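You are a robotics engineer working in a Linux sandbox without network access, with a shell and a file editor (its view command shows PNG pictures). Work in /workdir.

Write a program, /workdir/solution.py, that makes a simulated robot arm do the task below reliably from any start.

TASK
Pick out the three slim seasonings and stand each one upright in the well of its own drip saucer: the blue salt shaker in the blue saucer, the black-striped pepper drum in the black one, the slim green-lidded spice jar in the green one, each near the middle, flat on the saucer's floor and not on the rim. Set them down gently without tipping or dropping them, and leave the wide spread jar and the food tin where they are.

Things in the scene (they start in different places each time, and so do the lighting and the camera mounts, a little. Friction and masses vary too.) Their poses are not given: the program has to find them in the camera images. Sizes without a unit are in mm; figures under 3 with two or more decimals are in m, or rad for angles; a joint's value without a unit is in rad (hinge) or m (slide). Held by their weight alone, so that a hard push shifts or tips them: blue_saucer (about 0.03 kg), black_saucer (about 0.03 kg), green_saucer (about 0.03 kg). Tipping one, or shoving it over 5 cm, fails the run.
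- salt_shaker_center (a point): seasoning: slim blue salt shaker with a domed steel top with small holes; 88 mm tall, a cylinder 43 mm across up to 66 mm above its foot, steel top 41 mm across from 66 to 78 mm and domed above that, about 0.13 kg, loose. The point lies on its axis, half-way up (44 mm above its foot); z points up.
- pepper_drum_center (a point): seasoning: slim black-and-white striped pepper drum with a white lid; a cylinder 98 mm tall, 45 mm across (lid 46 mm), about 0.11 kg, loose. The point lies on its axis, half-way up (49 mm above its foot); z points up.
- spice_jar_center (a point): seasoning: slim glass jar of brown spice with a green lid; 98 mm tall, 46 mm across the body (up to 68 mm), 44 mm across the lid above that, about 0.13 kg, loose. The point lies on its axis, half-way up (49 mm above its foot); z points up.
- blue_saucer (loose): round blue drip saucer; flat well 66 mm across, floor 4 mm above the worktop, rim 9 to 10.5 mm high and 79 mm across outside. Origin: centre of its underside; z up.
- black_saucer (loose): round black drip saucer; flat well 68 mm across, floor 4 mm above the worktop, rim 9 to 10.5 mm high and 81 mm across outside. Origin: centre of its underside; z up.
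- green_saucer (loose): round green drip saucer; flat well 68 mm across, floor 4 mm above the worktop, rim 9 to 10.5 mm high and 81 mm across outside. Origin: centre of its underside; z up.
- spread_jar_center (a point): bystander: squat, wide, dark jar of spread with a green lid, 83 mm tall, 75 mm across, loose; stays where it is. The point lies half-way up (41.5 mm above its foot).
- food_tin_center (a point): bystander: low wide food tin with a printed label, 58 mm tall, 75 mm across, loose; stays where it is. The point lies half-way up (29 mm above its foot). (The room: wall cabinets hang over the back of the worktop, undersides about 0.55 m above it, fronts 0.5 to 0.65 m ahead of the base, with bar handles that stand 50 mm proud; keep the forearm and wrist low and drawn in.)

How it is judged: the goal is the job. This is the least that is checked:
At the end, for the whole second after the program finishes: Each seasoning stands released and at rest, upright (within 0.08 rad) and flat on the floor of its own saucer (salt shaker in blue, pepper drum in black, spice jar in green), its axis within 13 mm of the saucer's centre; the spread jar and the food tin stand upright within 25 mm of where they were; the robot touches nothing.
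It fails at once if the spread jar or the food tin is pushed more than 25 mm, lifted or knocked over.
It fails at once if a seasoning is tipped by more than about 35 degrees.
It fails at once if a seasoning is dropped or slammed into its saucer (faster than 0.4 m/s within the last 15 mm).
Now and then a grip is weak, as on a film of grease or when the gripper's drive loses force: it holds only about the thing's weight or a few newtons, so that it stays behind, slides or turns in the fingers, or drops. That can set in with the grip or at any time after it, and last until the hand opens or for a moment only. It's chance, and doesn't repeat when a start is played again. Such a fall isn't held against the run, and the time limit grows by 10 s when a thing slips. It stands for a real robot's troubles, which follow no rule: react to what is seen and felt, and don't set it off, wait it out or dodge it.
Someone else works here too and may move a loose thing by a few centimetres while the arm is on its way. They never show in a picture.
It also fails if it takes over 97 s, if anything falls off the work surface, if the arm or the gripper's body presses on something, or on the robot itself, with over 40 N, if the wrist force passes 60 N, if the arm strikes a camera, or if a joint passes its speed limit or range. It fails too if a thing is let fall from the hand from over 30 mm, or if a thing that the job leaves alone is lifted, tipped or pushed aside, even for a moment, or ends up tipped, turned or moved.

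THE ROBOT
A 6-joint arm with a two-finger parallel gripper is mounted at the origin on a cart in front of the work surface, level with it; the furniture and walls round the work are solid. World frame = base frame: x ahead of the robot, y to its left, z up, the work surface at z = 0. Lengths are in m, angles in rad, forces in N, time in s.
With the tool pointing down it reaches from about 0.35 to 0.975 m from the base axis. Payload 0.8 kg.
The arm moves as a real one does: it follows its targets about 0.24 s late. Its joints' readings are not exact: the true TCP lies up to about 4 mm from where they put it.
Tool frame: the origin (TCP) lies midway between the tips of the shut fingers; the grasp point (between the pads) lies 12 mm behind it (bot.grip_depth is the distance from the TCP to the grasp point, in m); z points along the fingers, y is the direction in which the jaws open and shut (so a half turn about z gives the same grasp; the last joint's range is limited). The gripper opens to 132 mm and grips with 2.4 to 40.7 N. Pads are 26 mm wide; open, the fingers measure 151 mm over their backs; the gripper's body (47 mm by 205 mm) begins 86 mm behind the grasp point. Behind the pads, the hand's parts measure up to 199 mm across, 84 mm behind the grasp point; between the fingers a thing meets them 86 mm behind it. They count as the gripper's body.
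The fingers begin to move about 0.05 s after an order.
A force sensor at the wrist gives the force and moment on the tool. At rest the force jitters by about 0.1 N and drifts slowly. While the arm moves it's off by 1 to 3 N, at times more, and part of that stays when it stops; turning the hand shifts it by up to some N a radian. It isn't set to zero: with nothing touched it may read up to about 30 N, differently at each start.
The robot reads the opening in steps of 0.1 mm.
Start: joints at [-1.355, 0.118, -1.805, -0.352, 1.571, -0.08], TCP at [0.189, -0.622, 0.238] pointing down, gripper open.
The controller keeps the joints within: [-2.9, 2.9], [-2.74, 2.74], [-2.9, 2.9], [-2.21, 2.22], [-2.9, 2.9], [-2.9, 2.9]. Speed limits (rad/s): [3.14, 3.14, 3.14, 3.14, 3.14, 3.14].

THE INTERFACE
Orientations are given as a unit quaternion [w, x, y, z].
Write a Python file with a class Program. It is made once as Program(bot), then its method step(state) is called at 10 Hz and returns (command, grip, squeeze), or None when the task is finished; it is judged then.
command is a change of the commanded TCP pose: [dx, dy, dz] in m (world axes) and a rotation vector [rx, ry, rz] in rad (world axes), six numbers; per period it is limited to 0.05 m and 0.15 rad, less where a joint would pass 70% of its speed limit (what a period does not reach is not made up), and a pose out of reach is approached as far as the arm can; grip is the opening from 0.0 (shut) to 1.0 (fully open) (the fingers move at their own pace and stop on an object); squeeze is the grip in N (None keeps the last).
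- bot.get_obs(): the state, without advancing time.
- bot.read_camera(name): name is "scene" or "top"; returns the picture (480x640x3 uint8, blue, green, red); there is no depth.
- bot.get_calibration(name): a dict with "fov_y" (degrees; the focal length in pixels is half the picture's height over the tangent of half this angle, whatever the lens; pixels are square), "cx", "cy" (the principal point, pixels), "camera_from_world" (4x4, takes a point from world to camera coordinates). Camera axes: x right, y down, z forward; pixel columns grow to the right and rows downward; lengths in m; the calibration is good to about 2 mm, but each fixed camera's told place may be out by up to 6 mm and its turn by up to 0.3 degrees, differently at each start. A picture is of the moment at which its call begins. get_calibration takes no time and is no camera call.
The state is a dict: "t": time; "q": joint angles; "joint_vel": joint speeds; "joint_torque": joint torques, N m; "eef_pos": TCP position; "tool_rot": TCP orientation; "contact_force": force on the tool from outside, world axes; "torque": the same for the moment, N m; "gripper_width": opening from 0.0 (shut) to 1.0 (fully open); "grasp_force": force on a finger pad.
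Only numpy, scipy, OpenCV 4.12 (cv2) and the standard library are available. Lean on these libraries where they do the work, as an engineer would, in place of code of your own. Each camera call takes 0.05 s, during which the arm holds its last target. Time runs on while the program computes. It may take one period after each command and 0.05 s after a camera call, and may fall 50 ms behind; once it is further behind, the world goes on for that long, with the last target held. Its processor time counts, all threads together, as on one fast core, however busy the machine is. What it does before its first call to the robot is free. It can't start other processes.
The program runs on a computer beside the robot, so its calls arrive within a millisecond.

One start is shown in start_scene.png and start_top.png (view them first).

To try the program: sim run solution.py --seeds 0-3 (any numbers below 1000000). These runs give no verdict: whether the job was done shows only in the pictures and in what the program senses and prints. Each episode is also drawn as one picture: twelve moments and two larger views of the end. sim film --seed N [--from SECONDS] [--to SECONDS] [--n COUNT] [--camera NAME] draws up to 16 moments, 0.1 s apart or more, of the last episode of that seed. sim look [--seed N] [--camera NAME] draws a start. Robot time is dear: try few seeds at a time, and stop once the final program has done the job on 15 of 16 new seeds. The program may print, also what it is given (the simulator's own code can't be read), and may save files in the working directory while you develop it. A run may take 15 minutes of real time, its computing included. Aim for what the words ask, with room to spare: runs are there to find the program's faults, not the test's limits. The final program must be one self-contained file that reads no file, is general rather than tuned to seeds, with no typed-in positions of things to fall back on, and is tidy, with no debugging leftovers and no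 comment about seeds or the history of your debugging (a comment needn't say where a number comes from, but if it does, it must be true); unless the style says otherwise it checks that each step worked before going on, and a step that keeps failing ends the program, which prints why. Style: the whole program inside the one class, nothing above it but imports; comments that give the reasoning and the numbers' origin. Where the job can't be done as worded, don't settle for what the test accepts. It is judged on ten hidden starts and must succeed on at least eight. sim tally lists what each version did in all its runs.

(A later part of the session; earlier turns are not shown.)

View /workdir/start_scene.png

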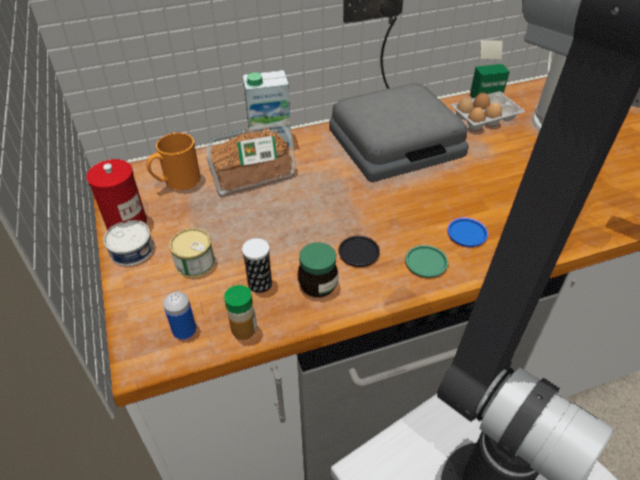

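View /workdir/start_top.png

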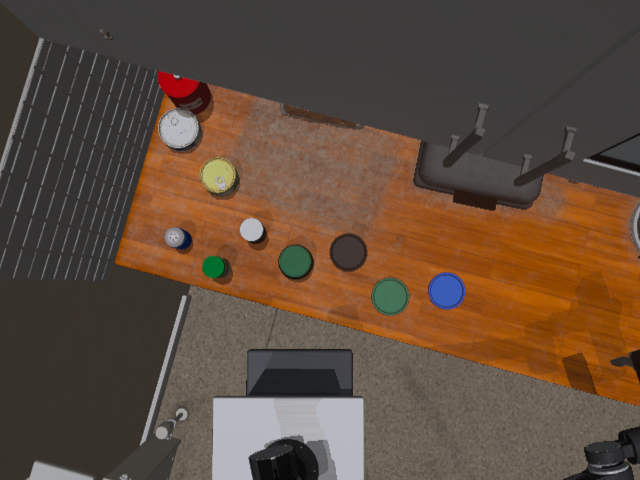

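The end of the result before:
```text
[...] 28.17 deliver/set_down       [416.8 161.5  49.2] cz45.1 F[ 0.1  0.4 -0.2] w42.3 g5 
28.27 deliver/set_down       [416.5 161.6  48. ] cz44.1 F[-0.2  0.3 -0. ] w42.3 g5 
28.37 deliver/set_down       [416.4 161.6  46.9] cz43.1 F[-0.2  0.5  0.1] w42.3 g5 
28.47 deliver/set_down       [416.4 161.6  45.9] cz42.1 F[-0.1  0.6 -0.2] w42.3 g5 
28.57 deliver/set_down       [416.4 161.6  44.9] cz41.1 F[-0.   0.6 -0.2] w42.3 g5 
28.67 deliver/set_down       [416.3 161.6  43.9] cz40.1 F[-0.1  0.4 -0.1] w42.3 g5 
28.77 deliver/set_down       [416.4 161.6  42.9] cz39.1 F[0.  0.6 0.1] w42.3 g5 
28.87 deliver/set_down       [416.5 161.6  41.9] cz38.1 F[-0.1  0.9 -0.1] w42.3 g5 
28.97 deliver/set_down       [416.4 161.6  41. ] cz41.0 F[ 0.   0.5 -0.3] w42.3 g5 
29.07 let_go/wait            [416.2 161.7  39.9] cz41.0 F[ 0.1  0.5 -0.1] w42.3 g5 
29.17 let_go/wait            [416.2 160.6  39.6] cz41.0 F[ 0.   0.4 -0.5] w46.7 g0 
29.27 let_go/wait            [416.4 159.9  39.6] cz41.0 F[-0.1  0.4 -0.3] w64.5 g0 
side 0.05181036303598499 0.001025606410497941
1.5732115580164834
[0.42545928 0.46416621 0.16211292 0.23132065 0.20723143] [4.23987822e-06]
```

```bash
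cd /workdir; cat > arm.py <<'E'
import pickle,numpy as np,cv2
from solution import Program as P
from off import Bot
log,shots,cal=pickle.load(open('data/probe.pkl','rb'))
p=P(Bot({k+'_cal':v for k,v in cal.items()}))
o=[]
for n,k in(('scene',2),('top',1)):
 for i in((0,1,2,3,4,7) if n=='scene' else (2,4,8)):
  s=shots[i];im=s[k].copy();q=s[0]['q'];cam=p.cameras[n]
  sh=0.207j;el=sh+.4255j*np.exp(-1j*q[1]);wr=el+.464j*np.exp(-1j*(q[1]-q[2]));w2=wr+.162
  ring=P.circle(12)
  def limb(ends,rad,l,r):
      pts=np.concatenate([e+rad*ring for e in ends]);xy=np.r_[pts.real+1j*l,pts.real+1j*r]*np.exp(1j*q[0])
      u,v=P.project(cam,xy,np.tile(pts.imag,2));cv2.polylines(im,[cv2.convexHull(np.c_[u,v].astype(np.int32))],True,(255,0,255))
  limb((sh,el),.033,.045,.085);limb((el,),.05,-.02,.14);limb((el,wr),.025,0,.04);limb((wr,w2),.028,.025,.08);limb((wr,),.032,-.05,.07)
  o.append(im)
cv2.imwrite('pics/y.png',np.vstack([np.hstack(o[i:i+3]) for i in(0,3,6)]))
E
python3 arm.py; python3 fr.py 572430 53.5 67
```

View /workdir/pics/y.png

View /workdir/pics/z.png

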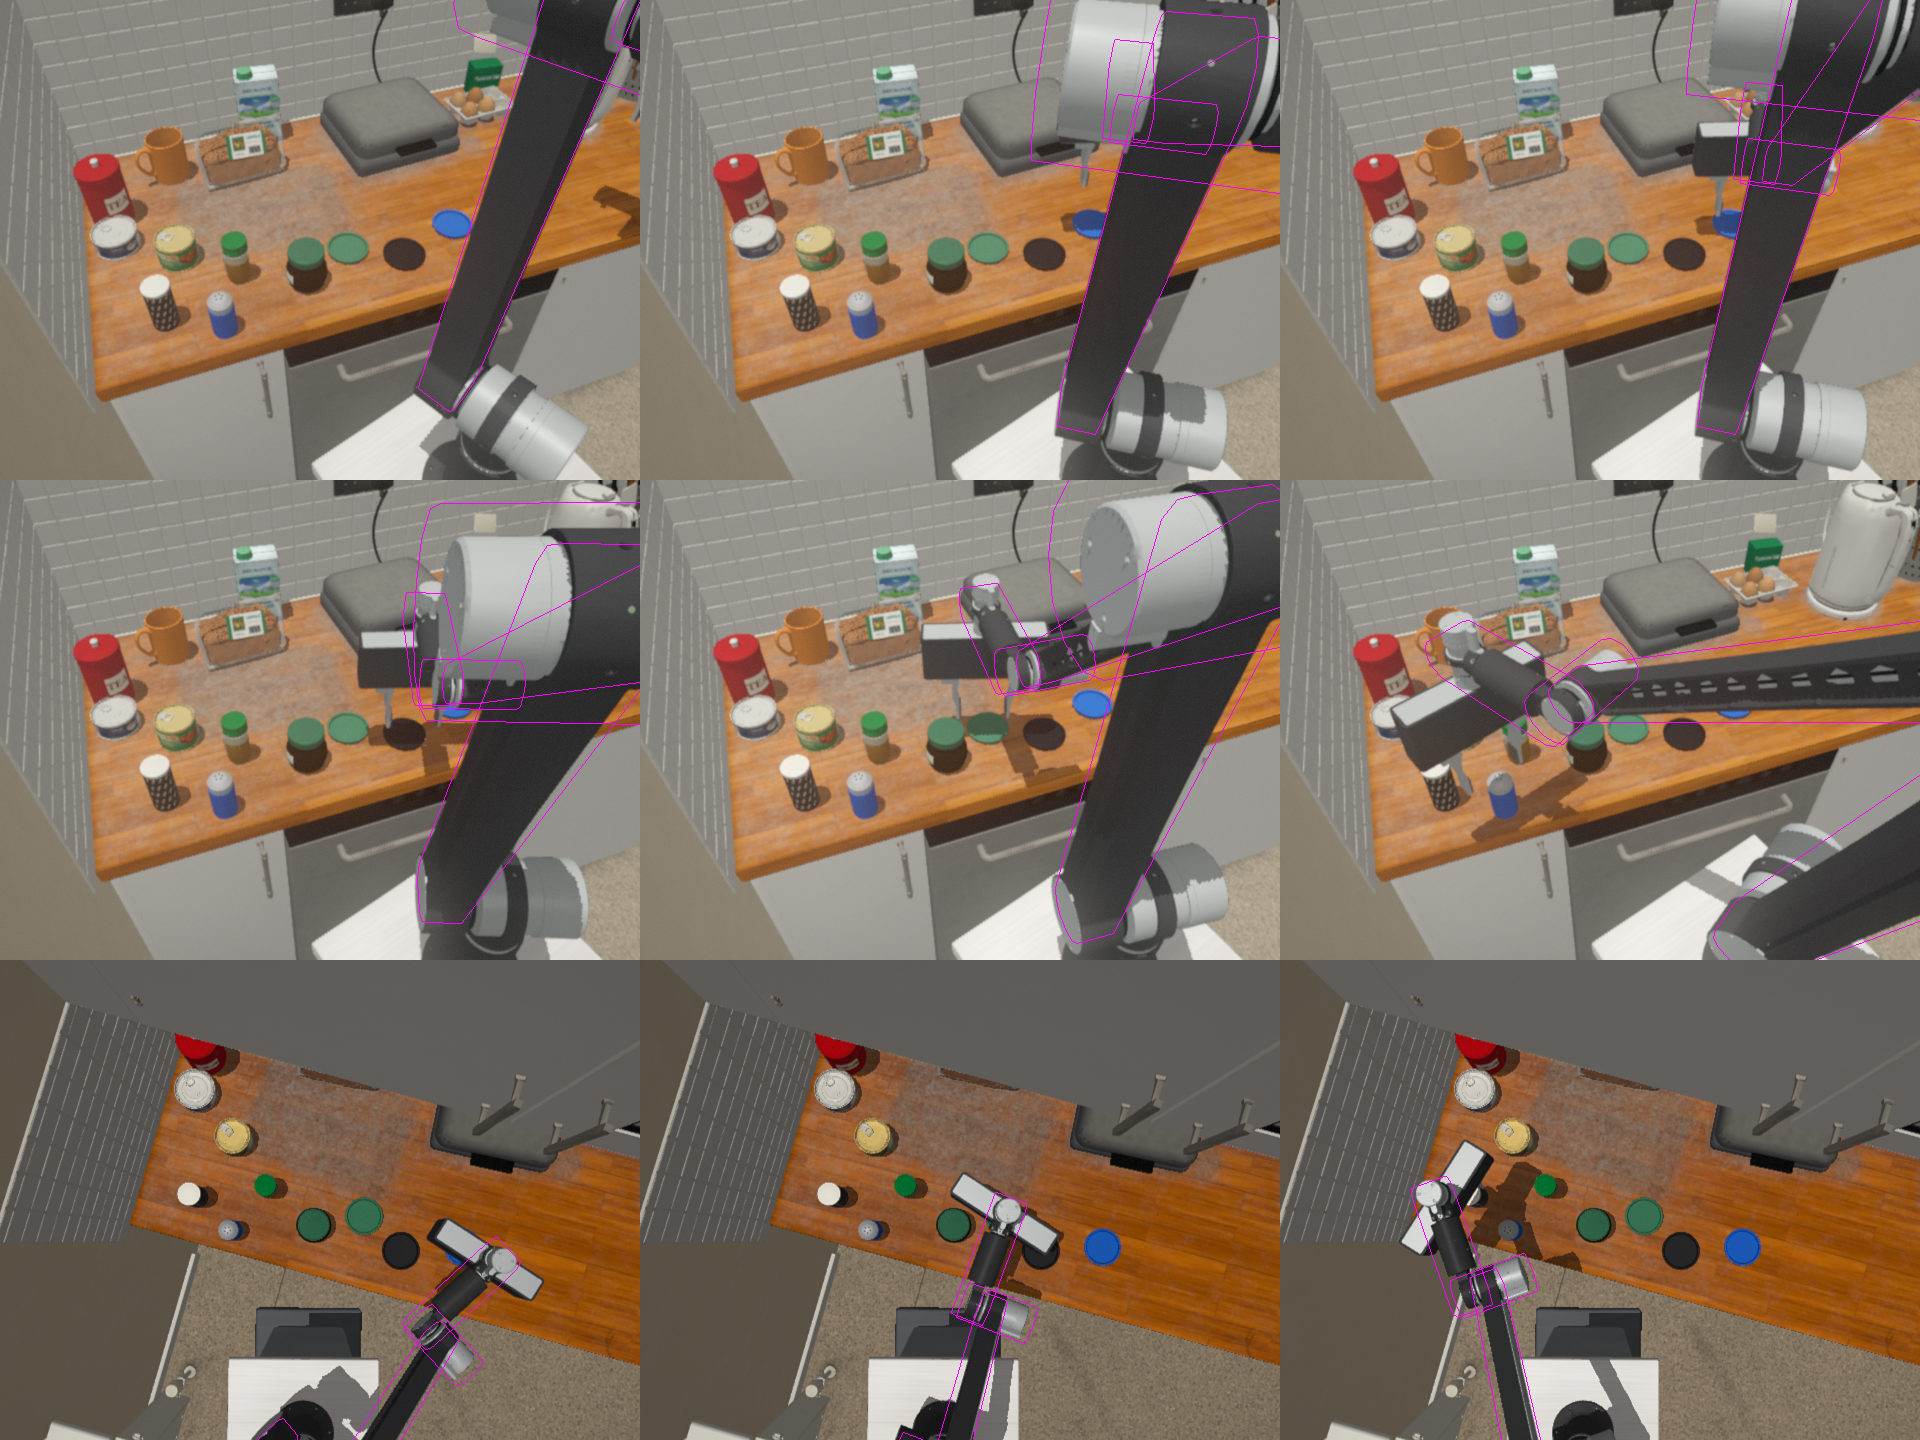

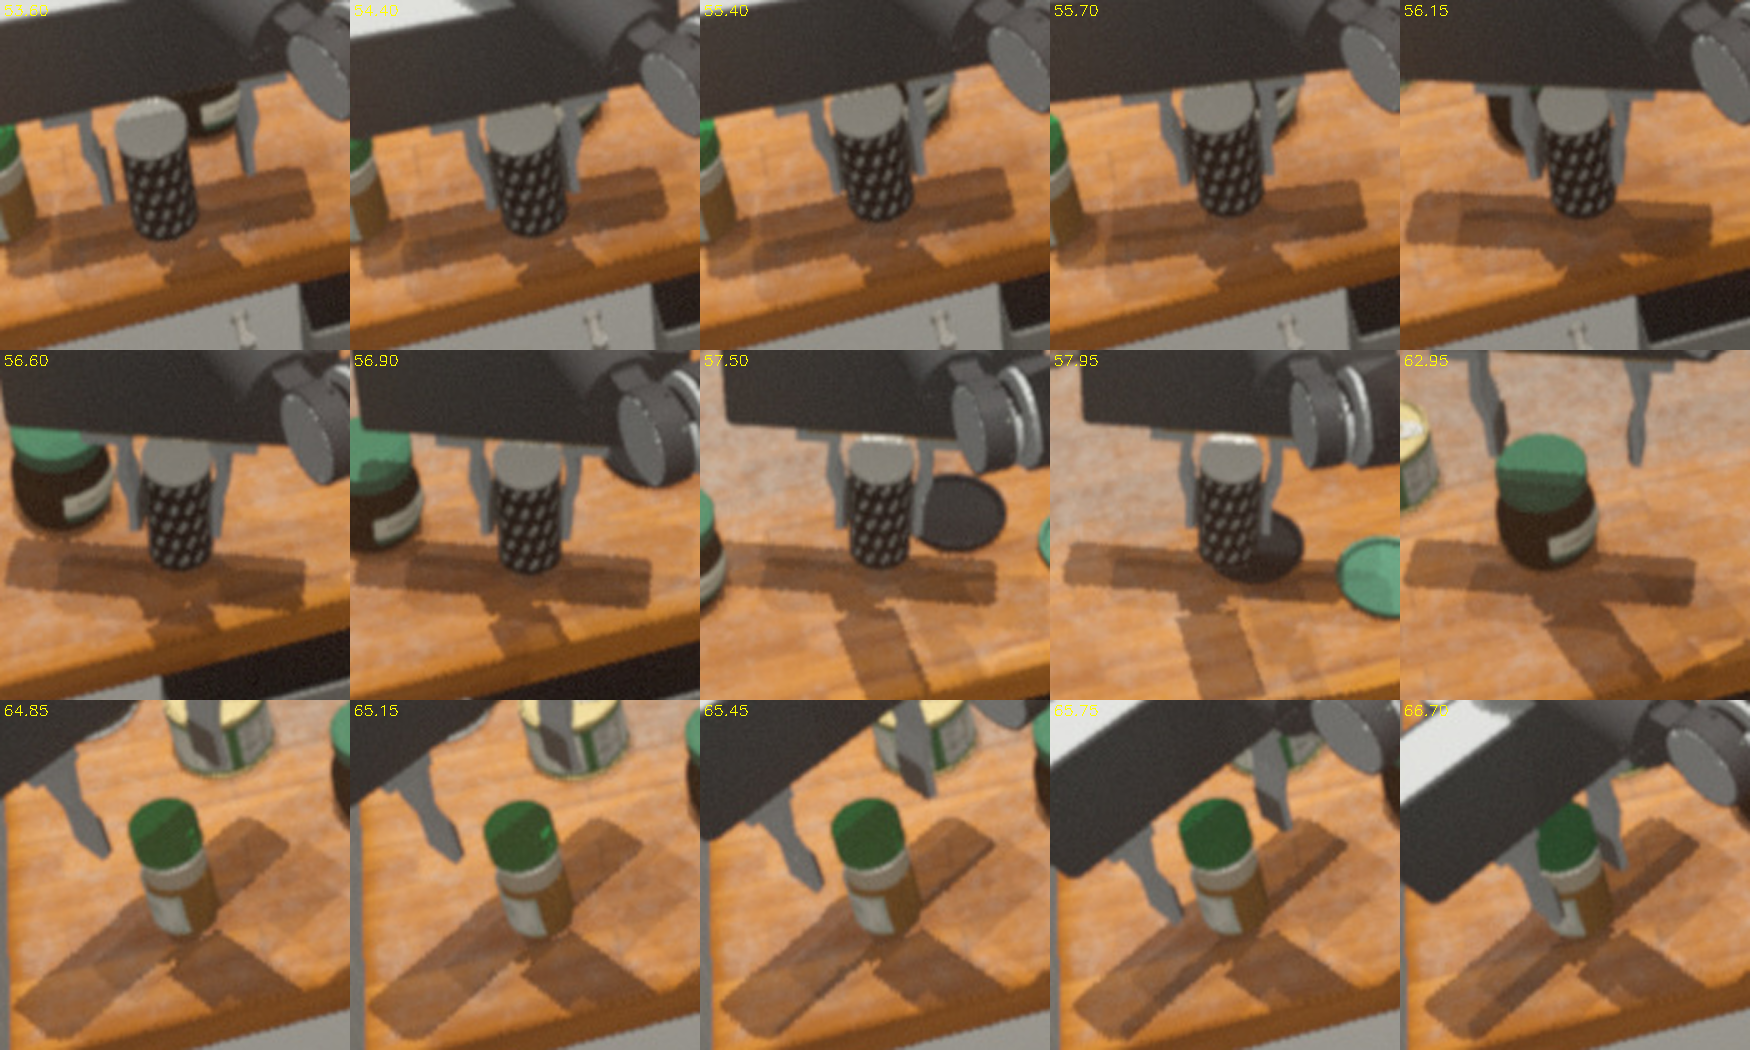

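```bash
cd /workdir; python3 - <<'E'
s=open('solution.py').read()
def rep(a,b):
    global s
    assert s.count(a)==1,a
    s=s.replace(a,b)
def block(a,b,new):
    global s
    i=s.index(a);j=s.index(b) if b else len(s);s=s[:i]+new+s[j:]
rep('side="grey"','side="black"')
rep('''                "grey": grey,
''','')
rep('''                "dark": lambda: grey() * ramp(g, 125, 100),
''','''                "dark": lambda: grey() * ramp(g, 125, 100),
                "black": lambda: grey() * ramp(g, 95, 75),
''')
rep("ramp(g, 50, 75)","ramp(g, 60, 85)")
block('    def picture(','    def pictures(','''    def picture(self, name):
        """A picture, with the arm's pose at the moment it was taken."""
        state = self.bot.get_obs()
        image = self.bot.read_camera(name)
        if name == "scene":
            # Wipes out the pepper drum's white flecks, which would pass for edges.
            image = cv2.morphologyEx(image, cv2.MORPH_OPEN, np.ones((5, 5), np.uint8))
        image = image.astype(np.float32) + 10   # keeps ratios steady in the darkest pixels
        return SimpleNamespace(name=name, image=image, log=cv2.log(image), colours={},
                               xy=complex(*state["eef_pos"][:2]), z=state["eef_pos"][2],
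                               yaw=self.yaw_of(state), joints=state["q"])

''')
block('    def cover(','    def outline(','''    @staticmethod
    def circle(count):
        return np.exp(2j * np.pi * (np.arange(count) + 0.5) / count)

    def cover(self, mask, camera, xy, z):
        """Blanks, in a mask, the picture of the convex body with these corners."""
        u, v = (axis.ravel() for axis in self.project(camera, *np.broadcast_arrays(xy, z)))
        cv2.fillConvexPoly(mask, cv2.convexHull(np.rint(np.c_[u, v]).astype(np.int32)), 0)

    def cover_robot(self, mask, view):
        """Blanks the arm and the hand's body.

        Link lengths were fitted to joint and TCP readings, thicknesses to pictures.
        """
        camera = self.cameras[view.name]
        turn, lean, bend = view.joints[:3]
        # In the arm's own plane, as reach + i * height.
        shoulder = 0.207j
        elbow = shoulder + 0.4255j * np.exp(-1j * lean)
        wrist = elbow + 0.464j * np.exp(-1j * (lean - bend))
        for ends, radius, sides in (([shoulder, elbow], 0.033, [0.045, 0.086]),
                                    ([elbow], 0.045, [-0.02, 0.132]),
                                    ([elbow, wrist], 0.025, [0.0, 0.04]),
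                                    ([wrist], 0.032, [-0.05, 0.075]),
                                    ([wrist, wrist + 0.162], 0.03, [0.02, 0.084])):
            profile = (np.c_[ends] + radius * self.circle(12)).ravel()
            self.cover(mask, camera, (profile.real + 1j * np.c_[sides]) * np.exp(1j * turn), profile.imag)
        corners = self.BODY_LONG * np.array([1, 1, -1, -1]) + self.BODY_WIDE * np.array([1j, -1j, 1j, -1j])
        self.cover(mask, camera, view.xy + corners * np.exp(1j * view.yaw), view.z + np.c_[[0.096, 0.18]])

    def unhidden(self, view, name, near):
        """Mask of the pixels where neither the robot nor another thing hides `name`."""
        camera = self.cameras[view.name]
        mask = np.ones(view.image.shape[:2], np.float32)
        self.cover_robot(mask, view)
        for other, place in self.places.items():
            if other == name or other in self.SAUCERS:
                continue
            foot, thing = 0.0, self.THINGS[other]
            if other == self.held:
                place, foot = view.xy - self.grip.offset, view.z - self.grip.z
            if name in self.SAUCERS or abs(place - camera.place) < abs(near - camera.place):
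                self.cover(mask, camera, place + thing["radius"] * self.circle(16),
                           foot + np.c_[[0, thing["height"]]])
        return mask

''')
rep("self.cover(unexplained, camera, place + (thing[\"radius\"] + 0.008) * self.circle(16), 0, thing[\"height\"])",
    "self.cover(unexplained, camera, place + (thing[\"radius\"] + 0.008) * self.circle(16),\n                       np.c_[[0, thing[\"height\"]]])")
block('    def match(','    def foot_height(','''    def probe(self, view, image, places, points, z):
        """Samples an image at outline points (columns) laid round each place (rows)."""
        camera = self.cameras[view.name]
        centres = np.reshape(places, (-1, 1)).astype(np.complex64)
        facing = np.exp(1j * np.angle(camera.place - centres))
        pixels = self.project(camera, centres + facing * points.astype(np.complex64), z)
        return cv2.remap(image, *pixels, cv2.INTER_LINEAR)

    def match(self, view, name, places, foot):
        """How well each outline point (columns) shows as an edge of the right colour."""
        hits = []
        for colour, points, z, out in self.outline(name, view.name == "scene"):
            inside, outside = (self.probe(view, view.log, places, points + step, z + foot) for step in (-out, out))
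            contrast = np.einsum("ijk,ijk->ij", inside - outside, inside - outside)
            # Saturates, so that a few strong edges cannot outvote a whole outline.
            edge = contrast / (contrast + 0.12)
            hits.append(edge * self.probe(view, self.colour(view, colour), places, points - 1.4 * out, z + foot))
        return np.hstack(hits)

    def in_sight(self, view, name, places, foot, mask):
        """Which outline points (columns) are not hidden."""
        return np.hstack([self.probe(view, mask, places, points + 0.5 * out, z + foot)
                          for _, points, z, out in self.outline(name, view.name == "scene")])

    def find(self, views, name, near, reach, foot=0.0):
        """The best place for a thing within `reach` of `near`, and its best view's score."""
        sights = [(view, self.unhidden(view, name, near)) for view in views]
        if name in self.SAUCER_OF:
            # Half a seasoning is easily mimicked by a finger or a saucer's edge.
            sights = [(v, mask) for v, mask in sights if self.in_sight(v, name, near, foot, mask).mean() > 0.62]
        if not sights:
            return near, 0.0

        def square(centre, span, pitch):
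            line = np.arange(-span, span + pitch / 2, pitch)
            return (centre + line[:, None] + 1j * line).ravel()

        def scores(places, sighted_at):
            return np.array([(self.match(view, name, places, foot)
                              * self.in_sight(view, name, sighted_at, foot, mask)).mean(axis=1)
                             for view, mask in sights])

        # Scores are squared, so that a clear view outweighs a poor one.
        places = square(near, reach, 0.003)
        near = places[(scores(places, places) ** 2).sum(axis=0).argmax()]
        # The fine search keeps to one set of points, or it would creep away from what hides the rest.
        places = square(near, 0.0045, 0.00075)
        fine = scores(places, near)
        total = (fine ** 2).sum(axis=0)
        # The peak is flat, so its centre is steadier than its highest point.
        weights = np.maximum(total - 0.8 * total.max(), 0) + 1e-9
        return complex(np.average(places, weights=weights)), fine[:, total.argmax()].max()

    def refind(self, views, name, known, reach, foot):
        """Like `find`, but only a clearly better match further off says that the thing has moved."""
        place, score = self.find(views, name, known, 0.003, foot)
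        if score < self.CLEAR:
            other, other_score = self.find(views, name, known, reach, foot)
            if other_score > score + 0.12:
                return other, other_score
        return place, score

''')
block('    def track(','    def survey(','''    def track(self, views, name, reach=0.06):
        """Updates a thing's place if it can be seen; returns whether it was."""
        known = self.places[name]
        place, score = self.refind(views, name, known, reach, self.foot_height(name))
        # A partial view can show a move, but is too rough to improve on a clear one.
        if score >= self.CLEAR or (score >= self.SEEN and abs(place - known) > 0.007):
            self.places[name] = place
        return score >= self.SEEN

''')
rep("scores = self.match(views[0], name, trials, 0.0, 1.0)","scores = self.match(views[0], name, trials, 0.0).mean(axis=1)")
rep('''    SEEN = 0.40          # share of an outline that must match to count as seen
''','''    SEEN, CLEAR = 0.42, 0.70   # share of an outline that matches in a partial, a clear view
''')
# moving
block('    def move(','    def settle(','''    def between(self, start, goal, share):
        """A point on the straight way, bent outwards where that comes too near the base."""
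        point = start + (goal - start) * share
        return point * np.maximum(1, min(self.MIN_REACH, abs(start), abs(goal)) / abs(point))

    def brake(self):
        """The command that stops the arm; it coasts about a third of its lag."""
        xy, z = self.tcp()
        return self.command(xy + (self.xy - xy) / 3, z, self.yaw)

    def move(self, xy=None, z=None, yaw=None, stride=0.035, alarm=lambda: None):
        """Eases to a pose, at most `stride` a period. Stops on an alarm, and returns it."""
        xy0, z0, yaw0 = start = (self.xy, self.z, self.yaw)
        xy, z, yaw = (old if new is None else new for old, new in zip(start, (xy, z, yaw)))
        periods = max(np.hypot(abs(xy - xy0), z - z0) / stride, abs(yaw - yaw0) / 0.13)
        # The easing curve peaks at 1.5 times its mean speed.
        for u in np.linspace(0, 1, int(np.ceil(1.5 * periods)) + 1)[1:]:
            share = u * u * (3 - 2 * u)
            yield self.command(self.between(xy0, xy, share), z0 + (z - z0) * share, yaw0 + (yaw - yaw0) * share)
            trouble = alarm()
            if trouble:
                yield self.brake()
                return trouble
        return None

    def travel(self, xy, yaw):
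        """Moves at hover height. Near a wall the hand turns only where it has room to."""
        if self.z < self.HOVER:
            yield from self.move(z=self.HOVER, stride=0.025)
            yield from self.settle(0.012)
        shares = np.linspace(0, 1, 21)
        way = self.between(self.xy, xy, shares)
        room = [self.body_room(point, self.yaw + (yaw - self.yaw) * share)[0] for point, share in zip(way, shares)]
        if min(room) < min(room[0], room[-1], 0.025) - 0.004:
            yield from self.move(way[np.minimum(self.lookup(self.to_tall, way), 0.13).argmax()])
            yield from self.move(yaw=yaw)
        yield from self.move(xy, self.HOVER, yaw)
        yield from self.settle()

''')
rep("if np.hypot(abs(xy - self.xy), z - self.z) > 0.008:","if np.hypot(abs(xy - self.xy), z - self.z) > tolerance + 0.006:")
block('    def run(',None,'''    def run(self):
        # Commands add to the arm's target, which begins at the task's start pose.
        self.xy, self.z, self.yaw = 0.189 - 0.622j, 0.238, self.yaw_of(self.state)
        self.survey()
        tries = dict.fromkeys(self.SAUCER_OF, 0)
        done = set()
        while len(done) < len(self.SAUCER_OF):
            # The one with the easiest way out goes first and clears the way for the rest.
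            name = min(sorted(set(self.SAUCER_OF) - done), key=lambda n: self.route(n, self.places[n])[0])
            if tries[name] == self.TRIES:
                raise RuntimeError(f"the {name} is not in its saucer after {self.TRIES} tries")
            tries[name] += 1
            trouble = (yield from self.pick(name)) or (yield from self.deliver(name))
            if trouble:
                self.report(f"{name}: {trouble}")
                yield from self.put_aside()
            yield from self.let_go()
            released = self.places[name]
            yield from self.inspect(name)
            # With its foot on the rim it leans inwards, and its lid alone may look
            # centred. The lid then lies 12 mm or more from where it was released.
            upright = abs(self.places[name] - released) < 0.008
            self.report(f"{name} stands {1000 * self.miss(name):.1f} mm from the centre of its saucer")
            if upright and self.miss(name) < self.CENTRED:
                done.add(name)
            done = {other for other in done if self.miss(other) < self.CENTRED + 0.002}
        self.report("all three stand in their saucers")

    def miss(self, name):
        return abs(self.places[name] - self.places[self.SAUCER_OF[name]])

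    def pick(self, name):
        """Grips and lifts a seasoning. Returns what went wrong, if anything."""
        for _ in range(5):
            if (yield from self.straddle(name)):
                break
            self.report(f"{name}: something has moved, aiming again")
        else:
            return "the fingers could not get round it"
        empty = self.state["contact_force"][2]
        self.opening = 0.0
        for _ in range(12):
            before = self.width()
            yield from self.wait(1)
            if before < self.OPENING - 0.01 and abs(before - self.width()) < 0.0003:
                break
        if abs(self.width() - 2 * self.THINGS[name]["radius"]) > 0.005:
            return f"the fingers shut to {1000 * self.width():.0f} mm"

        # The fingers have centred it along the jaw axis, so whatever offset the
        # camera shows in that direction is the camera's and the arm's own error.
        xy, z = self.tcp()
        foot, jaws = self.foot_height(name), np.exp(1j * self.yaw)
        offset = xy - self.places[name]
        seen, score = self.find([self.picture("scene")], name, self.places[name], 0.006, foot)
        if score >= self.SEEN:
            offset += jaws * ((xy - seen - offset) / jaws).real
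            self.shift += 0.7 * jaws * ((offset - self.shift) / jaws).real
        self.held = name
        self.grip = SimpleNamespace(width=self.width(), z=z - foot, offset=offset, first_offset=offset, seen=False)

        trouble = yield from self.move(z=self.grip.z + self.LIFT, stride=0.008, alarm=self.feel_grip)
        if trouble:
            return trouble
        yield from self.settle(0.003)
        trouble = self.feel_grip() or self.watch_grip(self.picture("scene"))
        if not trouble and not self.grip.seen:
            # Out of the camera's sight, its weight of over 1 N must show at the wrist.
            if (yield from self.rest_force())[2] > empty - 0.4:
                return "it stayed behind"
        return trouble

    def straddle(self, name):
        """Brings the open fingers down round a seasoning; false if things moved meanwhile."""
        aim = self.places[name]
        yaw, room = self.choose_yaw(name, aim)
        if room < 0.004:
            raise RuntimeError(f"there is no room for the hand round the {name}")
        yield from self.travel(aim + self.shift, yaw)
        views = self.pictures()
        for thing in self.THINGS:
            if abs(self.places[thing] - aim) < 0.16:
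                self.track(views, thing)
        if abs(self.places[name] - aim) > 0.005 or self.hand_room(name, aim, np.array([yaw])).min() < room - 0.008:
            return False
        rest = self.state["contact_force"]

        def alarm():
            seen, score = self.refind([self.picture("scene")], name, aim, 0.06, foot)
            if score >= self.SEEN and abs(seen - aim) > 0.009:
                self.places[name] = seen
                return True
            return self.bumped(rest)

        foot = self.foot_height(name)
        if (yield from self.move(z=self.grasp_z + foot, stride=0.018, alarm=alarm)):
            return False
        yield from self.settle()
        return not alarm()

    def feel_grip(self):
        """What the fingers say is wrong with the grip, if anything."""
        if abs(self.width() - self.grip.width) > 0.003:
            return "it has shifted between the fingers"
        if self.state["grasp_force"] < 0.4 * self.SQUEEZE:
            return "the grip has gone weak"
        return None

    def watch_grip(self, view):
        """What the side camera says is wrong with the grip, if anything."""
        grip = self.grip
        seen, score = self.refind([view], self.held, view.xy - grip.offset, 0.03, view.z - grip.z)
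        grip.seen = score >= self.SEEN
        if not grip.seen:
            return None
        # Sliding down, tilting and staying behind all move its picture off the hand's.
        offset = view.xy - seen
        if abs(offset - grip.offset) > 0.007 or abs(offset - grip.first_offset) > 0.011:
            return "it is slipping"
        # Smaller changes are the camera's and the arm's errors varying along the way.
        if score >= 0.55:
            grip.offset += 0.2 * (offset - grip.offset)
        return None

    def deliver(self, name):
        """Carries the held seasoning to its saucer and lowers it in. Returns what went wrong."""
        saucer = self.SAUCER_OF[name]
        lift, checked = self.LIFT, False
        for _ in range(5):
            _, points, clearance = self.route(name, self.xy - self.grip.offset)
            # Where no low route is wide enough it goes over the top.
            z = self.grip.z + (lift if clearance > 0.006 else self.HOVER - 0.01)
            trouble = yield from self.carry(points, z, self.choose_yaw(name, points[-1])[0])
            if trouble:
                return trouble
            if abs(self.xy - self.grip.offset - self.places[saucer]) > 0.003:
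                continue
            height, aloft = yield from self.set_down()
            # The floor is 4 mm up and the rim 9 to 10.5; higher still, it has slid in the fingers.
            if checked or not 0.007 < height < 0.013:
                return None
            self.report(f"{name}: it may have met the rim, backing off to look")
            lift, checked = self.LIFT + height - self.WELL_FLOOR, True
            yield from self.move(z=self.grip.z + lift, stride=0.008)
            yield from self.settle()
            if (yield from self.rest_force())[2] > aloft + 0.6:
                return "it stayed behind"
            trouble = yield from self.carry(points[::-1][:26], max(z, self.z), self.yaw)
            if trouble:
                return trouble
        return "its saucer keeps moving"

    def carry(self, points, z, yaw):
        """Takes the held seasoning along a route. Ends early on trouble or if its saucer moves."""
        saucer = self.SAUCER_OF[self.held]
        aim = self.places[saucer]
        if z > self.z + 0.001:
            yield from self.move(z=z, stride=0.02)
            yield from self.settle(0.004)
        z = self.z
        along = np.r_[0, abs(np.diff(points)).cumsum()]
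        rest = self.state["contact_force"]
        covered = stride = period = 0
        while covered < along[-1] or abs(self.yaw - yaw) > 1e-6:
            # 18 mm a period, with a picture in each, is 0.12 m/s: too slow to topple it should it land.
            stride = min(stride + 0.004, 0.018, 0.003 + 0.25 * max(along[-1] - covered, 0))
            covered += stride
            turn = self.yaw + np.clip(yaw - self.yaw, -0.08, 0.08)
            now, turned = self.body_room(self.tcp()[0], [self.yaw, turn])
            if turned < min(0.025, now) and covered < along[-1]:
                turn = self.yaw   # not until the wall is further off
            yield self.command(np.interp(covered, along, points) + self.grip.offset, z, turn)
            period += 1
            trouble = "it met something" if self.bumped(rest) else self.feel_grip()
            if period % 4:
                trouble = trouble or self.watch_grip(self.picture("scene"))
            else:
                self.track([self.picture("top")], saucer)
            if trouble or abs(self.places[saucer] - aim) > 0.007:
                yield self.brake()
                return trouble
        yield from self.settle()
        top, scene = self.pictures()
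        self.track([top, scene], saucer)
        return self.feel_grip() or self.watch_grip(scene)

    def set_down(self):
        """Lowers until the wrist feels the seasoning land.

        Returns its foot's height then, and the upward force felt beforehand.
        """
        if self.z > self.grip.z + 2 * self.LIFT:
            rest = self.state["contact_force"]
            yield from self.move(z=self.grip.z + self.LIFT, stride=0.01, alarm=lambda: self.bumped(rest))
        yield from self.settle()
        aloft = (yield from self.rest_force())[2]
        # At 10 mm/s the lagging arm presses with only a few newtons before it stops.
        while self.z > self.grip.z - 0.004 and self.state["contact_force"][2] < aloft + 1.5:
            yield self.command(self.xy, self.z - 0.001, self.yaw)
        height = self.tcp()[1] - self.grip.z
        yield self.brake()
        return height, aloft

    def put_aside(self):
        """After trouble, stands what is still between the fingers on the nearest level spot."""
        if not self.held or self.width() < self.grip.width - 0.008:
            return
        here, own = self.xy - self.grip.offset, self.places[self.SAUCER_OF[self.held]]
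        # Across a rim it could topple: it has to be in its own well or clear of all saucers.
        spots = np.r_[here, own, self.grid.ravel()]
        level = ((abs(spots - own) < 0.006)
                 | np.all([abs(spots - self.places[saucer]) > 0.068 for saucer in self.SAUCERS], axis=0))
        fit = level & (self.room(spots, self.held) > 0.055) & (self.lookup(self.to_edge, spots) > 0.025)
        spot = spots[fit][abs(spots[fit] - here).argmin()]
        if abs(spot - here) > 0.003 and self.z > self.grip.z + self.LIFT / 2:
            yield from self.move(z=self.z + 0.012, stride=0.008)   # in case it has slid down
            yield from self.move(spot + self.grip.offset, stride=0.008)
        yield from self.set_down()

    def let_go(self):
        """Opens the hand, and notes where that leaves the seasoning."""
        if self.held:
            self.places[self.held] = self.tcp()[0] - self.grip.offset
        self.opening, self.held = self.OPENING, None
        for _ in range(15):
            yield from self.wait(1)
            if self.width() > self.OPENING - 0.008:
                return
        raise RuntimeError("the hand does not open")

    def inspect(self, name):
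        """Swings the hand aside and looks where everything now stands."""
        # Leftwards uncovers the most for both cameras; rightwards if the wall is near.
        for swing in (0.42, -0.42, 0.7, -0.7):
            spot = self.places[name] * np.exp(1j * swing)
            spot *= max(1, (self.MIN_REACH + 0.03) / abs(spot))
            if self.lookup(self.to_tall, spot)[0] < 0.13:
                continue
            yield from self.travel(spot, self.yaw)
            views = self.pictures()
            seen = self.track(views, name, reach=0.12)
            for other in self.THINGS:
                self.track(views, other)
            if seen:
                return
        raise RuntimeError(f"the {name} is not to be seen standing upright")
''')
block('    def choose_yaw(','    def route(','''    def hand_room(self, name, place, yaws):
        """Clearances of the open fingers (first row) and of the body (second), for each yaw."""
        # Fingers are 26 mm wide and 10 mm thick.
        backs = (self.OPENING / 2 + 0.01) * np.c_[[1, -1]] + 0.013 * np.array([1j, 0, -1j])
        fingers = self.room(place + np.exp(1j * yaws)[:, None] * backs.ravel(), name).min(axis=1)
        return np.array([fingers, self.body_room(place, yaws)])

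    def choose_yaw(self, name, place):
        """A yaw that keeps the hand clear and lets the side camera see between the fingers.

        Returns it with the least clearance that it leaves.
        """
        # The last joint is at the middle of its range with the jaws across the
        # arm; a quarter turn each way covers every grasp.
        yaws = np.angle(place) - np.pi / 2 + np.linspace(-np.pi / 2, np.pi / 2, 61)
        fingers, body = self.hand_room(name, place, yaws)
        blocking = np.cos(yaws - np.angle(place - self.cameras["scene"].place)) ** 2
        cost = (blocking + 0.05 * abs(yaws - yaws.mean())
                + 100 * np.maximum(0.022 - fingers, 0) + 100 * np.maximum(0.028 - body, 0))
        best = cost.argmin()
        return yaws[best], min(fingers[best], body[best])

''')
rep("self.hand_room(name, aim, np.array([yaw])).min() < room - 0.008","self.hand_room(name, aim, np.array([yaw])).min() < min(room, 0.02) - 0.005")
rep("        self.held = None\n","        self.held = self.grip = None\n")
open('solution.py','w').write(s)
E
python3 off.py | grep -v '^   '
cat > replay.py <<'E'
# offline replay of the in-hand watcher on logged frames
import pickle,sys,glob,numpy as np,cv2
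from types import SimpleNamespace as NS
from off import *
for f in sorted(glob.glob('data/r*.pkl')):
    L,V,F,C=pickle.load(open(f,'rb'));S={l[0]['t']:l[0] for l in L}
    b=Bot(dict(D[0]));p=Program(b);p.cameras=C;prev=None;line=''
    for t,n,j,xy,z,yaw,pl,h in V:
        b.d[n]=cv2.imdecode(j,1);b.d['obs']=dict(S[t],eef_pos=np.array([xy.real,xy.imag,z]));p.places=dict(pl)
        if h and h!=prev:
            off=last[0]-pl[h];p.grip=NS(z=last[1],offset=off,first_offset=off);line+='\n%s %s %.0f: '%(f[6:12],h,t)
        p.held=prev=h;last=(xy,z)
        if h and n=='scene':
            v=p.picture(n);s,sc=p.refind([v],h,xy-p.grip.offset,.03,z-p.grip.z);tr=p.watch_grip(v)
            d=(xy-s-p.grip.first_offset)*1e3
            line+='%s%.0f,%.0f/%.0f '%('!!' if tr else '',d.real,d.imag,sc*100)
    print(line,end='')
E
python3 replay.py
```

```text
1.93  salt 0.91 0.76 (0.0,-0.6)| peppe 0.97 0.86 (1.4,-2.0)| spice 0.98 0.96 (-0.5,-0.0)| sprea 0.94 0.89 (-1.4,-0.0)| food  0.77 0.61 (-0.4,3.0)| blue  0.96 0.81 (-0.0,-0.1)| black 0.96 0.95 (0.5,0.5)| green 0.96 0.71 (-0.3,0.2)|
1.14  salt 0.89 0.83 (0.1,0.2)| peppe 0.96 0.78 (1.1,-1.3)| spice 0.98 0.96 (-0.1,-0.3)| sprea 0.94 0.84 (-1.6,-0.1)| food  0.83 0.63 (-0.2,3.1)| blue  0.98 0.95 (-0.2,0.2)| black 0.95 0.96 (-0.0,-0.5)| green 0.90 0.69 (0.2,0.8)|
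0.72  salt 0.92 0.75 (-0.0,-0.4)| peppe 0.96 0.80 (0.7,-1.0)| spice 0.98 0.88 (0.0,0.6)| sprea 0.94 0.73 (-0.1,-0.7)| food  0.69 0.52 (-0.3,1.5)| blue  0.98 0.87 (0.3,-0.1)| black 0.96 0.91 (-0.3,-0.1)| green 0.89 0.71 (-0.6,0.6)|
0.59  salt 0.92 0.67 (-0.7,0.0)| peppe 0.95 0.74 (0.6,-1.6)| spice 0.98 0.88 (-0.8,0.3)| sprea 0.94 0.75 (0.5,0.7)| food  0.77 0.60 (-0.1,0.5)| blue  0.97 0.92 (0.5,-0.2)| black 0.96 0.76 (0.3,-0.2)| green 0.89 0.75 (-0.3,0.1)|
0.68  salt 0.87 0.83 (0.3,0.1)| peppe 0.97 0.87 (1.9,-1.3)| spice 0.98 0.96 (-0.0,-0.2)| sprea 0.93 0.90 (-0.9,0.8)| food  0.70 0.62 (-2.6,0.5)| blue  0.98 0.95 (0.5,0.2)| black 0.95 0.96 (0.3,-0.6)| green 0.90 0.84 (-0.5,0.2)|
0.66  salt 0.90 0.83 (0.8,-0.8)| peppe 0.96 0.88 (1.6,-1.5)| spice 0.97 0.96 (0.1,0.4)| sprea 0.94 0.89 (-0.7,0.7)| food  0.69 0.60 (-2.2,1.0)| blue  0.96 0.95 (0.2,0.3)| black 0.93 0.96 (-0.0,-0.1)| green 0.95 0.86 (-0.6,-0.1)|
0.77  salt 0.88 0.80 (-0.2,-0.3)| peppe 0.97 0.88 (1.2,-1.2)| spice 0.98 0.96 (1.0,-0.0)| sprea 0.93 0.91 (-0.7,0.6)| food  0.71 0.60 (-1.5,0.3)| blue  0.98 0.95 (-0.1,0.5)| black 0.96 0.96 (0.6,-0.5)| green 0.92 0.85 (-0.3,0.5)|
0.72  salt 0.94 0.79 (0.5,-0.5)| peppe 0.96 0.69 (0.3,-0.9)| spice 0.98 0.89 (-0.7,0.4)| sprea 0.94 0.54 (1.2,-0.1)| food  0.80 0.57 (-0.7,2.0)| blue  0.97 0.89 (-0.5,0.0)| black 0.96 0.60 (0.5,-0.7)| green 0.96 0.64 (-1.3,-0.0)|
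0.49  salt 0.94 0.85 (0.1,-0.7)| peppe 0.96 0.80 (0.1,-1.2)| spice 0.98 0.96 (-0.4,0.4)| sprea 0.94 0.92 (-2.2,0.4)| food  0.71 0.71 (2.8,1.1)| blue  0.97 0.94 (0.6,-0.5)| black 0.94 0.71 (-0.8,0.4)| green 0.91 0.84 (-0.0,-0.0)|
0.61  salt 0.91 0.74 (0.3,0.1)| peppe 0.95 0.78 (1.4,-1.0)| spice 0.87 0.86 (-0.8,0.5)| sprea 0.88 0.56 (0.3,0.0)| food  0.64 0.48 (-2.2,3.0)| blue  0.95 0.87 (0.2,0.2)| black 0.94 0.63 (-1.7,-0.3)| green 0.89 0.79 (0.0,0.4)|
0.72  salt 0.86 0.73 (0.0,0.3)| peppe 0.97 0.86 (1.8,-0.7)| spice 0.98 0.89 (0.1,0.9)| sprea 0.94 0.58 (1.0,0.8)| food  0.73 0.59 (-1.9,-0.8)| blue  0.98 0.65 (0.0,-0.4)| black 0.95 0.93 (0.2,-0.2)| green 0.92 0.84 (-0.5,0.4)|
0.68  salt 0.90 0.63 (-0.4,0.6)| peppe 0.95 0.86 (0.5,-0.4)| spice 0.91 0.91 (-0.6,0.0)| sprea 0.88 0.70 (-0.1,-0.6)| food  0.72 0.61 (-0.4,2.1)| blue  0.95 0.91 (0.0,-0.1)| black 0.92 0.92 (-0.1,-0.1)| green 0.93 0.84 (-0.4,0.2)|

255718 salt 8: -0,-1/75 -0,-1/76 -0,-1/76 -0,-1/77 -0,-2/75 -0,-2/74 -0,-2/73 -0,-2/74 -1,-2/71 -0,-2/61 -1,-3/53 -1,-2/51 -0,-2/55 0,-3/55 0,-3/56 1,-2/55 
255718 pepper 20: -1,-1/66 -1,-1/66 -1,-1/66 -1,-1/66 -1,-1/65 -1,-1/63 -1,-2/62 -1,-1/59 -1,-1/57 -1,-1/60 -1,-1/58 0,-1/60 -1,-2/59 -0,-2/65 -1,-2/62 -1,-2/64 -1,-2/64 -1,-2/63 -1,-3/58 0,-4/55 -0,-4/58 -1,-4/63 -2,-2/66 -1,-2/65 -1,-2/67 -0,-2/61 0,-3/57 -0,-2/54 0,-3/51 
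255718 spice 35: -1,1/60 -1,1/60 -1,1/61 -0,0/65 -0,-0/66 -0,-0/67 -1,-0/66 -0,-1/74 -0,-1/77 -1,-1/74 -0,-1/84 0,-1/87 0,-2/93 0,-2/94 1,-2/93 0,-2/93 0,-2/93 0,-3/93 1,-3/93 1,-3/92 0,-3/88 0,-3/85 -0,-2/78 -0,-3/80 -1,-3/77 0,-3/71 -0,-3/71 -0,-4/74 -0,-4/71 -1,-4/67 -1,-5/63 -0,-3/0 -0,-3/0 
289780 spice 7: 0,2/73 0,2/75 1,2/77 1,2/74 1,2/74 1,2/77 1,2/76 1,1/83 1,2/83 1,2/83 1,1/77 1,1/75 1,1/71 1,1/71 1,2/65 1,1/67 1,1/68 
289780 pepper 19: -1,-1/58 -1,-1/56 -1,-1/55 -1,-1/55 -1,-1/56 -1,-1/55 -1,-2/53 0,-1/43 -0,-1/44 -1,-2/50 -1,-2/50 -0,-2/52 -0,-2/51 0,-2/52 0,-2/52 0,-2/52 1,-2/54 1,-3/55 1,-2/55 1,-2/54 2,-3/48 2,-3/45 1,-3/52 1,-3/59 1,-3/62 1,-2/55 1,-3/51 2,-4/48 3,-5/41 3,-5/43 3,-5/40 
289780 salt 34: -0,-0/72 -0,0/71 -0,-0/71 -0,-0/71 -0,-1/67 -0,-1/65 -1,-2/62 -0,-1/55 0,-1/54 0,-1/53 0,-1/52 0,-1/52 0,-1/52 0,-1/55 0,-1/56 0,-1/57 0,-2/57 0,-2/58 1,-2/52 -0,-1/35 -0,0/42 0,-1/52 1,-2/65 1,-2/58 1,-2/54 2,-1/56 1,-2/57 1,-2/62 2,-1/66 -0,-3/60 0,-3/41 
332154 pepper 7: -0,1/58 -1,1/57 0,1/59 -0,2/58 -0,2/60 0,1/56 -0,2/53 1,1/59 2,1/55 2,1/65 2,1/59 2,0/60 2,1/60 1,1/64 2,1/64 2,1/59 2,0/57 1,1/54 2,1/56 3,-0/51 3,-3/51 3,-1/49 3,-2/46 
332154 spice 21: -3,1/61 -3,1/59 -3,1/62 -3,1/59 -1,2/61 -3,2/57 -2,1/60 -3,1/60 -2,1/64 -3,1/63 -2,1/65 -2,-0/73 -1,-0/73 -1,-0/75 -2,-0/66 -1,-1/63 -1,-1/66 -1,-1/64 -1,-1/61 
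332154 salt 33: -1,-0/67 -0,-0/66 -0,-0/67 -0,0/68 0,1/64 0,1/59 1,1/56 1,1/59 1,1/61 1,1/64 -0,1/61 0,1/61 -0,1/62 0,1/65 1,1/64 1,1/62 1,0/45 0,0/46 1,0/47 1,0/47 
336782 spice 7: -2,0/72 -2,0/71 -2,0/72 -0,-0/77 -0,-1/87 -0,-1/86 -0,-1/91 -0,-1/91 -0,-1/93 -0,-1/94 -0,-2/94 -0,-2/88 
336782 pepper 17: 0,-0/64 0,-0/65 0,-0/64 -0,-0/63 -0,0/69 0,-1/70 -0,-1/71 -1,-1/71 -0,-1/70 -1,-1/70 -1,-1/70 -1,-1/73 -1,-1/69 -1,-1/64 -1,-2/62 -1,-2/58 1,-5/57 0,-4/55 0,-2/51 0,-3/53 
336782 salt 31: -0,-1/52 -0,-1/52 -0,-1/53 -0,-1/54 -1,-0/53 -2,-0/54 -3,1/60 -2,1/58 -2,1/58 -1,1/65 -0,-0/71 -1,-1/73 -0,-1/73 -0,-1/73 -0,-1/73 -0,-1/73 -0,-1/71 -1,-2/69 -1,-2/68 -1,-2/68 -1,-2/69 -1,-2/67 -1,-2/56 -1,-2/45 -1,-1/59 -3,-1/67 -0,-3/73 -0,-3/68 -0,-3/52 -1,-2/59 -1,-3/67 -1,-4/73 -1,-4/71 -1,-3/71 -0,-3/67 
348081 pepper 7: -1,1/61 -0,1/62 -0,1/61 -0,0/61 -0,0/61 -0,0/58 -0,0/56 3,-1/50 3,-4/45 3,-6/46 1,-1/42 
348081 salt 18: -0,0/77 0,0/77 !!14,-4/75 
348081 salt 26: !!7,-4/64 
348081 salt 36: -0,-0/77 -0,-0/78 -0,-0/78 -0,-0/77 -1,-1/79 -1,-1/79 -2,-1/79 -1,-2/73 -1,-2/73 -1,-2/74 -1,-2/75 -1,-1/77 -1,-2/79 -2,-1/82 -2,-1/78 -1,-2/74 -1,-1/68 -1,-1/65 -0,-1/60 -1,-3/46 -1,-0/42 -1,-1/43 
348081 spice 49: -1,2/61 -1,2/60 -1,2/60 -1,2/60 -1,2/58 -0,2/59 -1,2/58 -1,1/61 -2,1/61 -2,0/60 -1,1/0 -1,-2/65 -1,-1/68 -1,-1/71 -2,-1/68 -1,-1/75 -2,-1/74 -1,-2/76 -2,-2/73 -1,-2/77 -1,-2/87 -1,-2/92 -1,-2/83 -1,-2/87 -1,-2/85 -1,-1/80 -2,-1/76 -2,-2/74 -2,-1/68 -1,-1/69 -2,-1/70 -2,-1/66 -2,-1/64 -2,-2/63 -2,-2/65 -2,-2/58 -2,-2/0 
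363172 spice 7: -1,-1/76 -2,-0/72 0,-1/80 0,-0/78 0,-0/80 1,-0/88 1,-0/79 1,-1/87 1,-1/89 1,-1/91 2,-1/92 1,-2/93 1,-2/92 1,-2/94 1,-2/87 1,-3/81 1,-3/78 1,-3/79 0,-3/73 0,-3/73 0,-2/71 -0,-2/70 -0,-3/70 
363172 pepper 20: -1,-0/66 -1,-0/65 -1,-0/65 -1,-0/64 -1,-0/64 -1,-0/64 -1,-0/62 -1,-1/63 -0,-1/62 -0,-1/65 0,-1/65 -0,-1/64 1,-2/55 -0,-2/60 1,-2/55 0,-2/62 1,-2/55 1,-2/52 0,-2/57 1,-2/50 
363172 salt 33: -0,-0/73 -0,-1/72 -0,-0/71 -0,-1/70 0,-0/66 0,-1/64 0,-1/63 0,-0/59 0,-1/61 1,-1/60 0,-1/60 0,-1/61 1,-1/52 0,-1/36 -2,-0/47 -2,0/52 1,-2/71 1,-2/71 1,-2/62 -0,-2/49 0,-2/58 -0,-2/63 -1,-3/65 -0,-3/62 -1,-2/64 -1,-2/63 
572430 salt 7: 0,-0/61 0,0/60 0,-0/63 0,-0/66 -0,-0/71 -0,0/72 0,0/72 0,0/69 0,0/67 0,-0/65 0,-0/63 1,0/64 0,-0/64 0,1/63 -0,0/61 1,-0/65 1,-1/71 1,-1/70 1,-1/70 1,-1/63 1,-1/66 1,-1/35 
572430 salt 21: -5,-2/36 -5,-2/36 -4,-3/36 -5,-5/35 0,0/0 0,0/0 0,0/0 
572430 salt 34: -4,1/40 -3,0/40 -0,-2/39 -3,0/40 0,0/0 0,0/0 
572430 salt 46: -5,3/37 
572430 pepper 55: !!2,7/49 !!3,7/50 !!2,7/47 !!3,11/56 !!3,13/55 !!3,13/54 !!3,13/55 5,7/39 !!3,13/50 5,7/39 !!4,13/52 !!4,13/51 !!3,13/49 !!4,13/45 6,11/40 7,6/39 
572430 spice 68: 0,0/0 0,0/0 0,0/0 0,0/0 0,0/0 0,0/0 0,0/0 0,0/0 0,0/0 0,0/0 0,0/0 0,0/0 -0,3/56 -0,1/0 1,4/57 1,4/60 0,2/0 0,2/0 0,2/0 0,2/0 0,2/0 0,2/0 0,2/0 0,2/0 0,2/0 0,2/0 
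618191 salt 7: 0,-1/68 0,-1/68 0,-1/68 0,-2/67 0,-2/67 -1,-2/65 -1,-2/63 -1,-2/62 -1,-2/60 -1,-2/57 -1,-2/62 -1,-2/61 -1,-2/62 -1,-2/66 -1,-2/64 -1,-1/65 -0,-2/68 -1,-2/71 -1,-2/74 -1,-1/63 -1,-1/58 -1,-1/57 -1,-1/55 -1,-1/55 
618191 spice 21: -2,1/64 -3,1/64 -3,1/62 -3,1/62 -3,1/63 -3,-0/66 -3,-0/67 -3,-1/64 -4,-1/65 -3,-1/69 -3,-1/69 -3,-1/74 -3,-1/73 -3,-2/83 -3,-2/81 -3,-2/86 -3,-2/87 -3,-1/85 -3,-2/86 -4,-1/71 -4,-2/68 -5,-1/65 -3,-1/65 -4,-1/67 -4,-1/67 -4,-1/64 -4,-2/66 -4,-1/64 -4,-1/65 -4,-2/64 -4,-2/66 
618191 pepper 37: -1,1/54 -1,1/55 -1,1/55 -1,1/55 -1,1/54 -1,1/56 -1,0/54 -2,1/56 -1,1/58 -1,0/61 -1,0/64 -1,-1/63 -1,-1/64 -1,-1/66 -1,-2/67 -1,-2/66 -1,-2/57 -1,-3/59 -1,-3/58 -2,-2/57 -1,-2/52 -0,-3/57 -1,-3/49 -2,-3/50 -1,-3/45 
618191 spice 51: -5,4/64 -4,3/68 -4,3/67 -4,3/64
```

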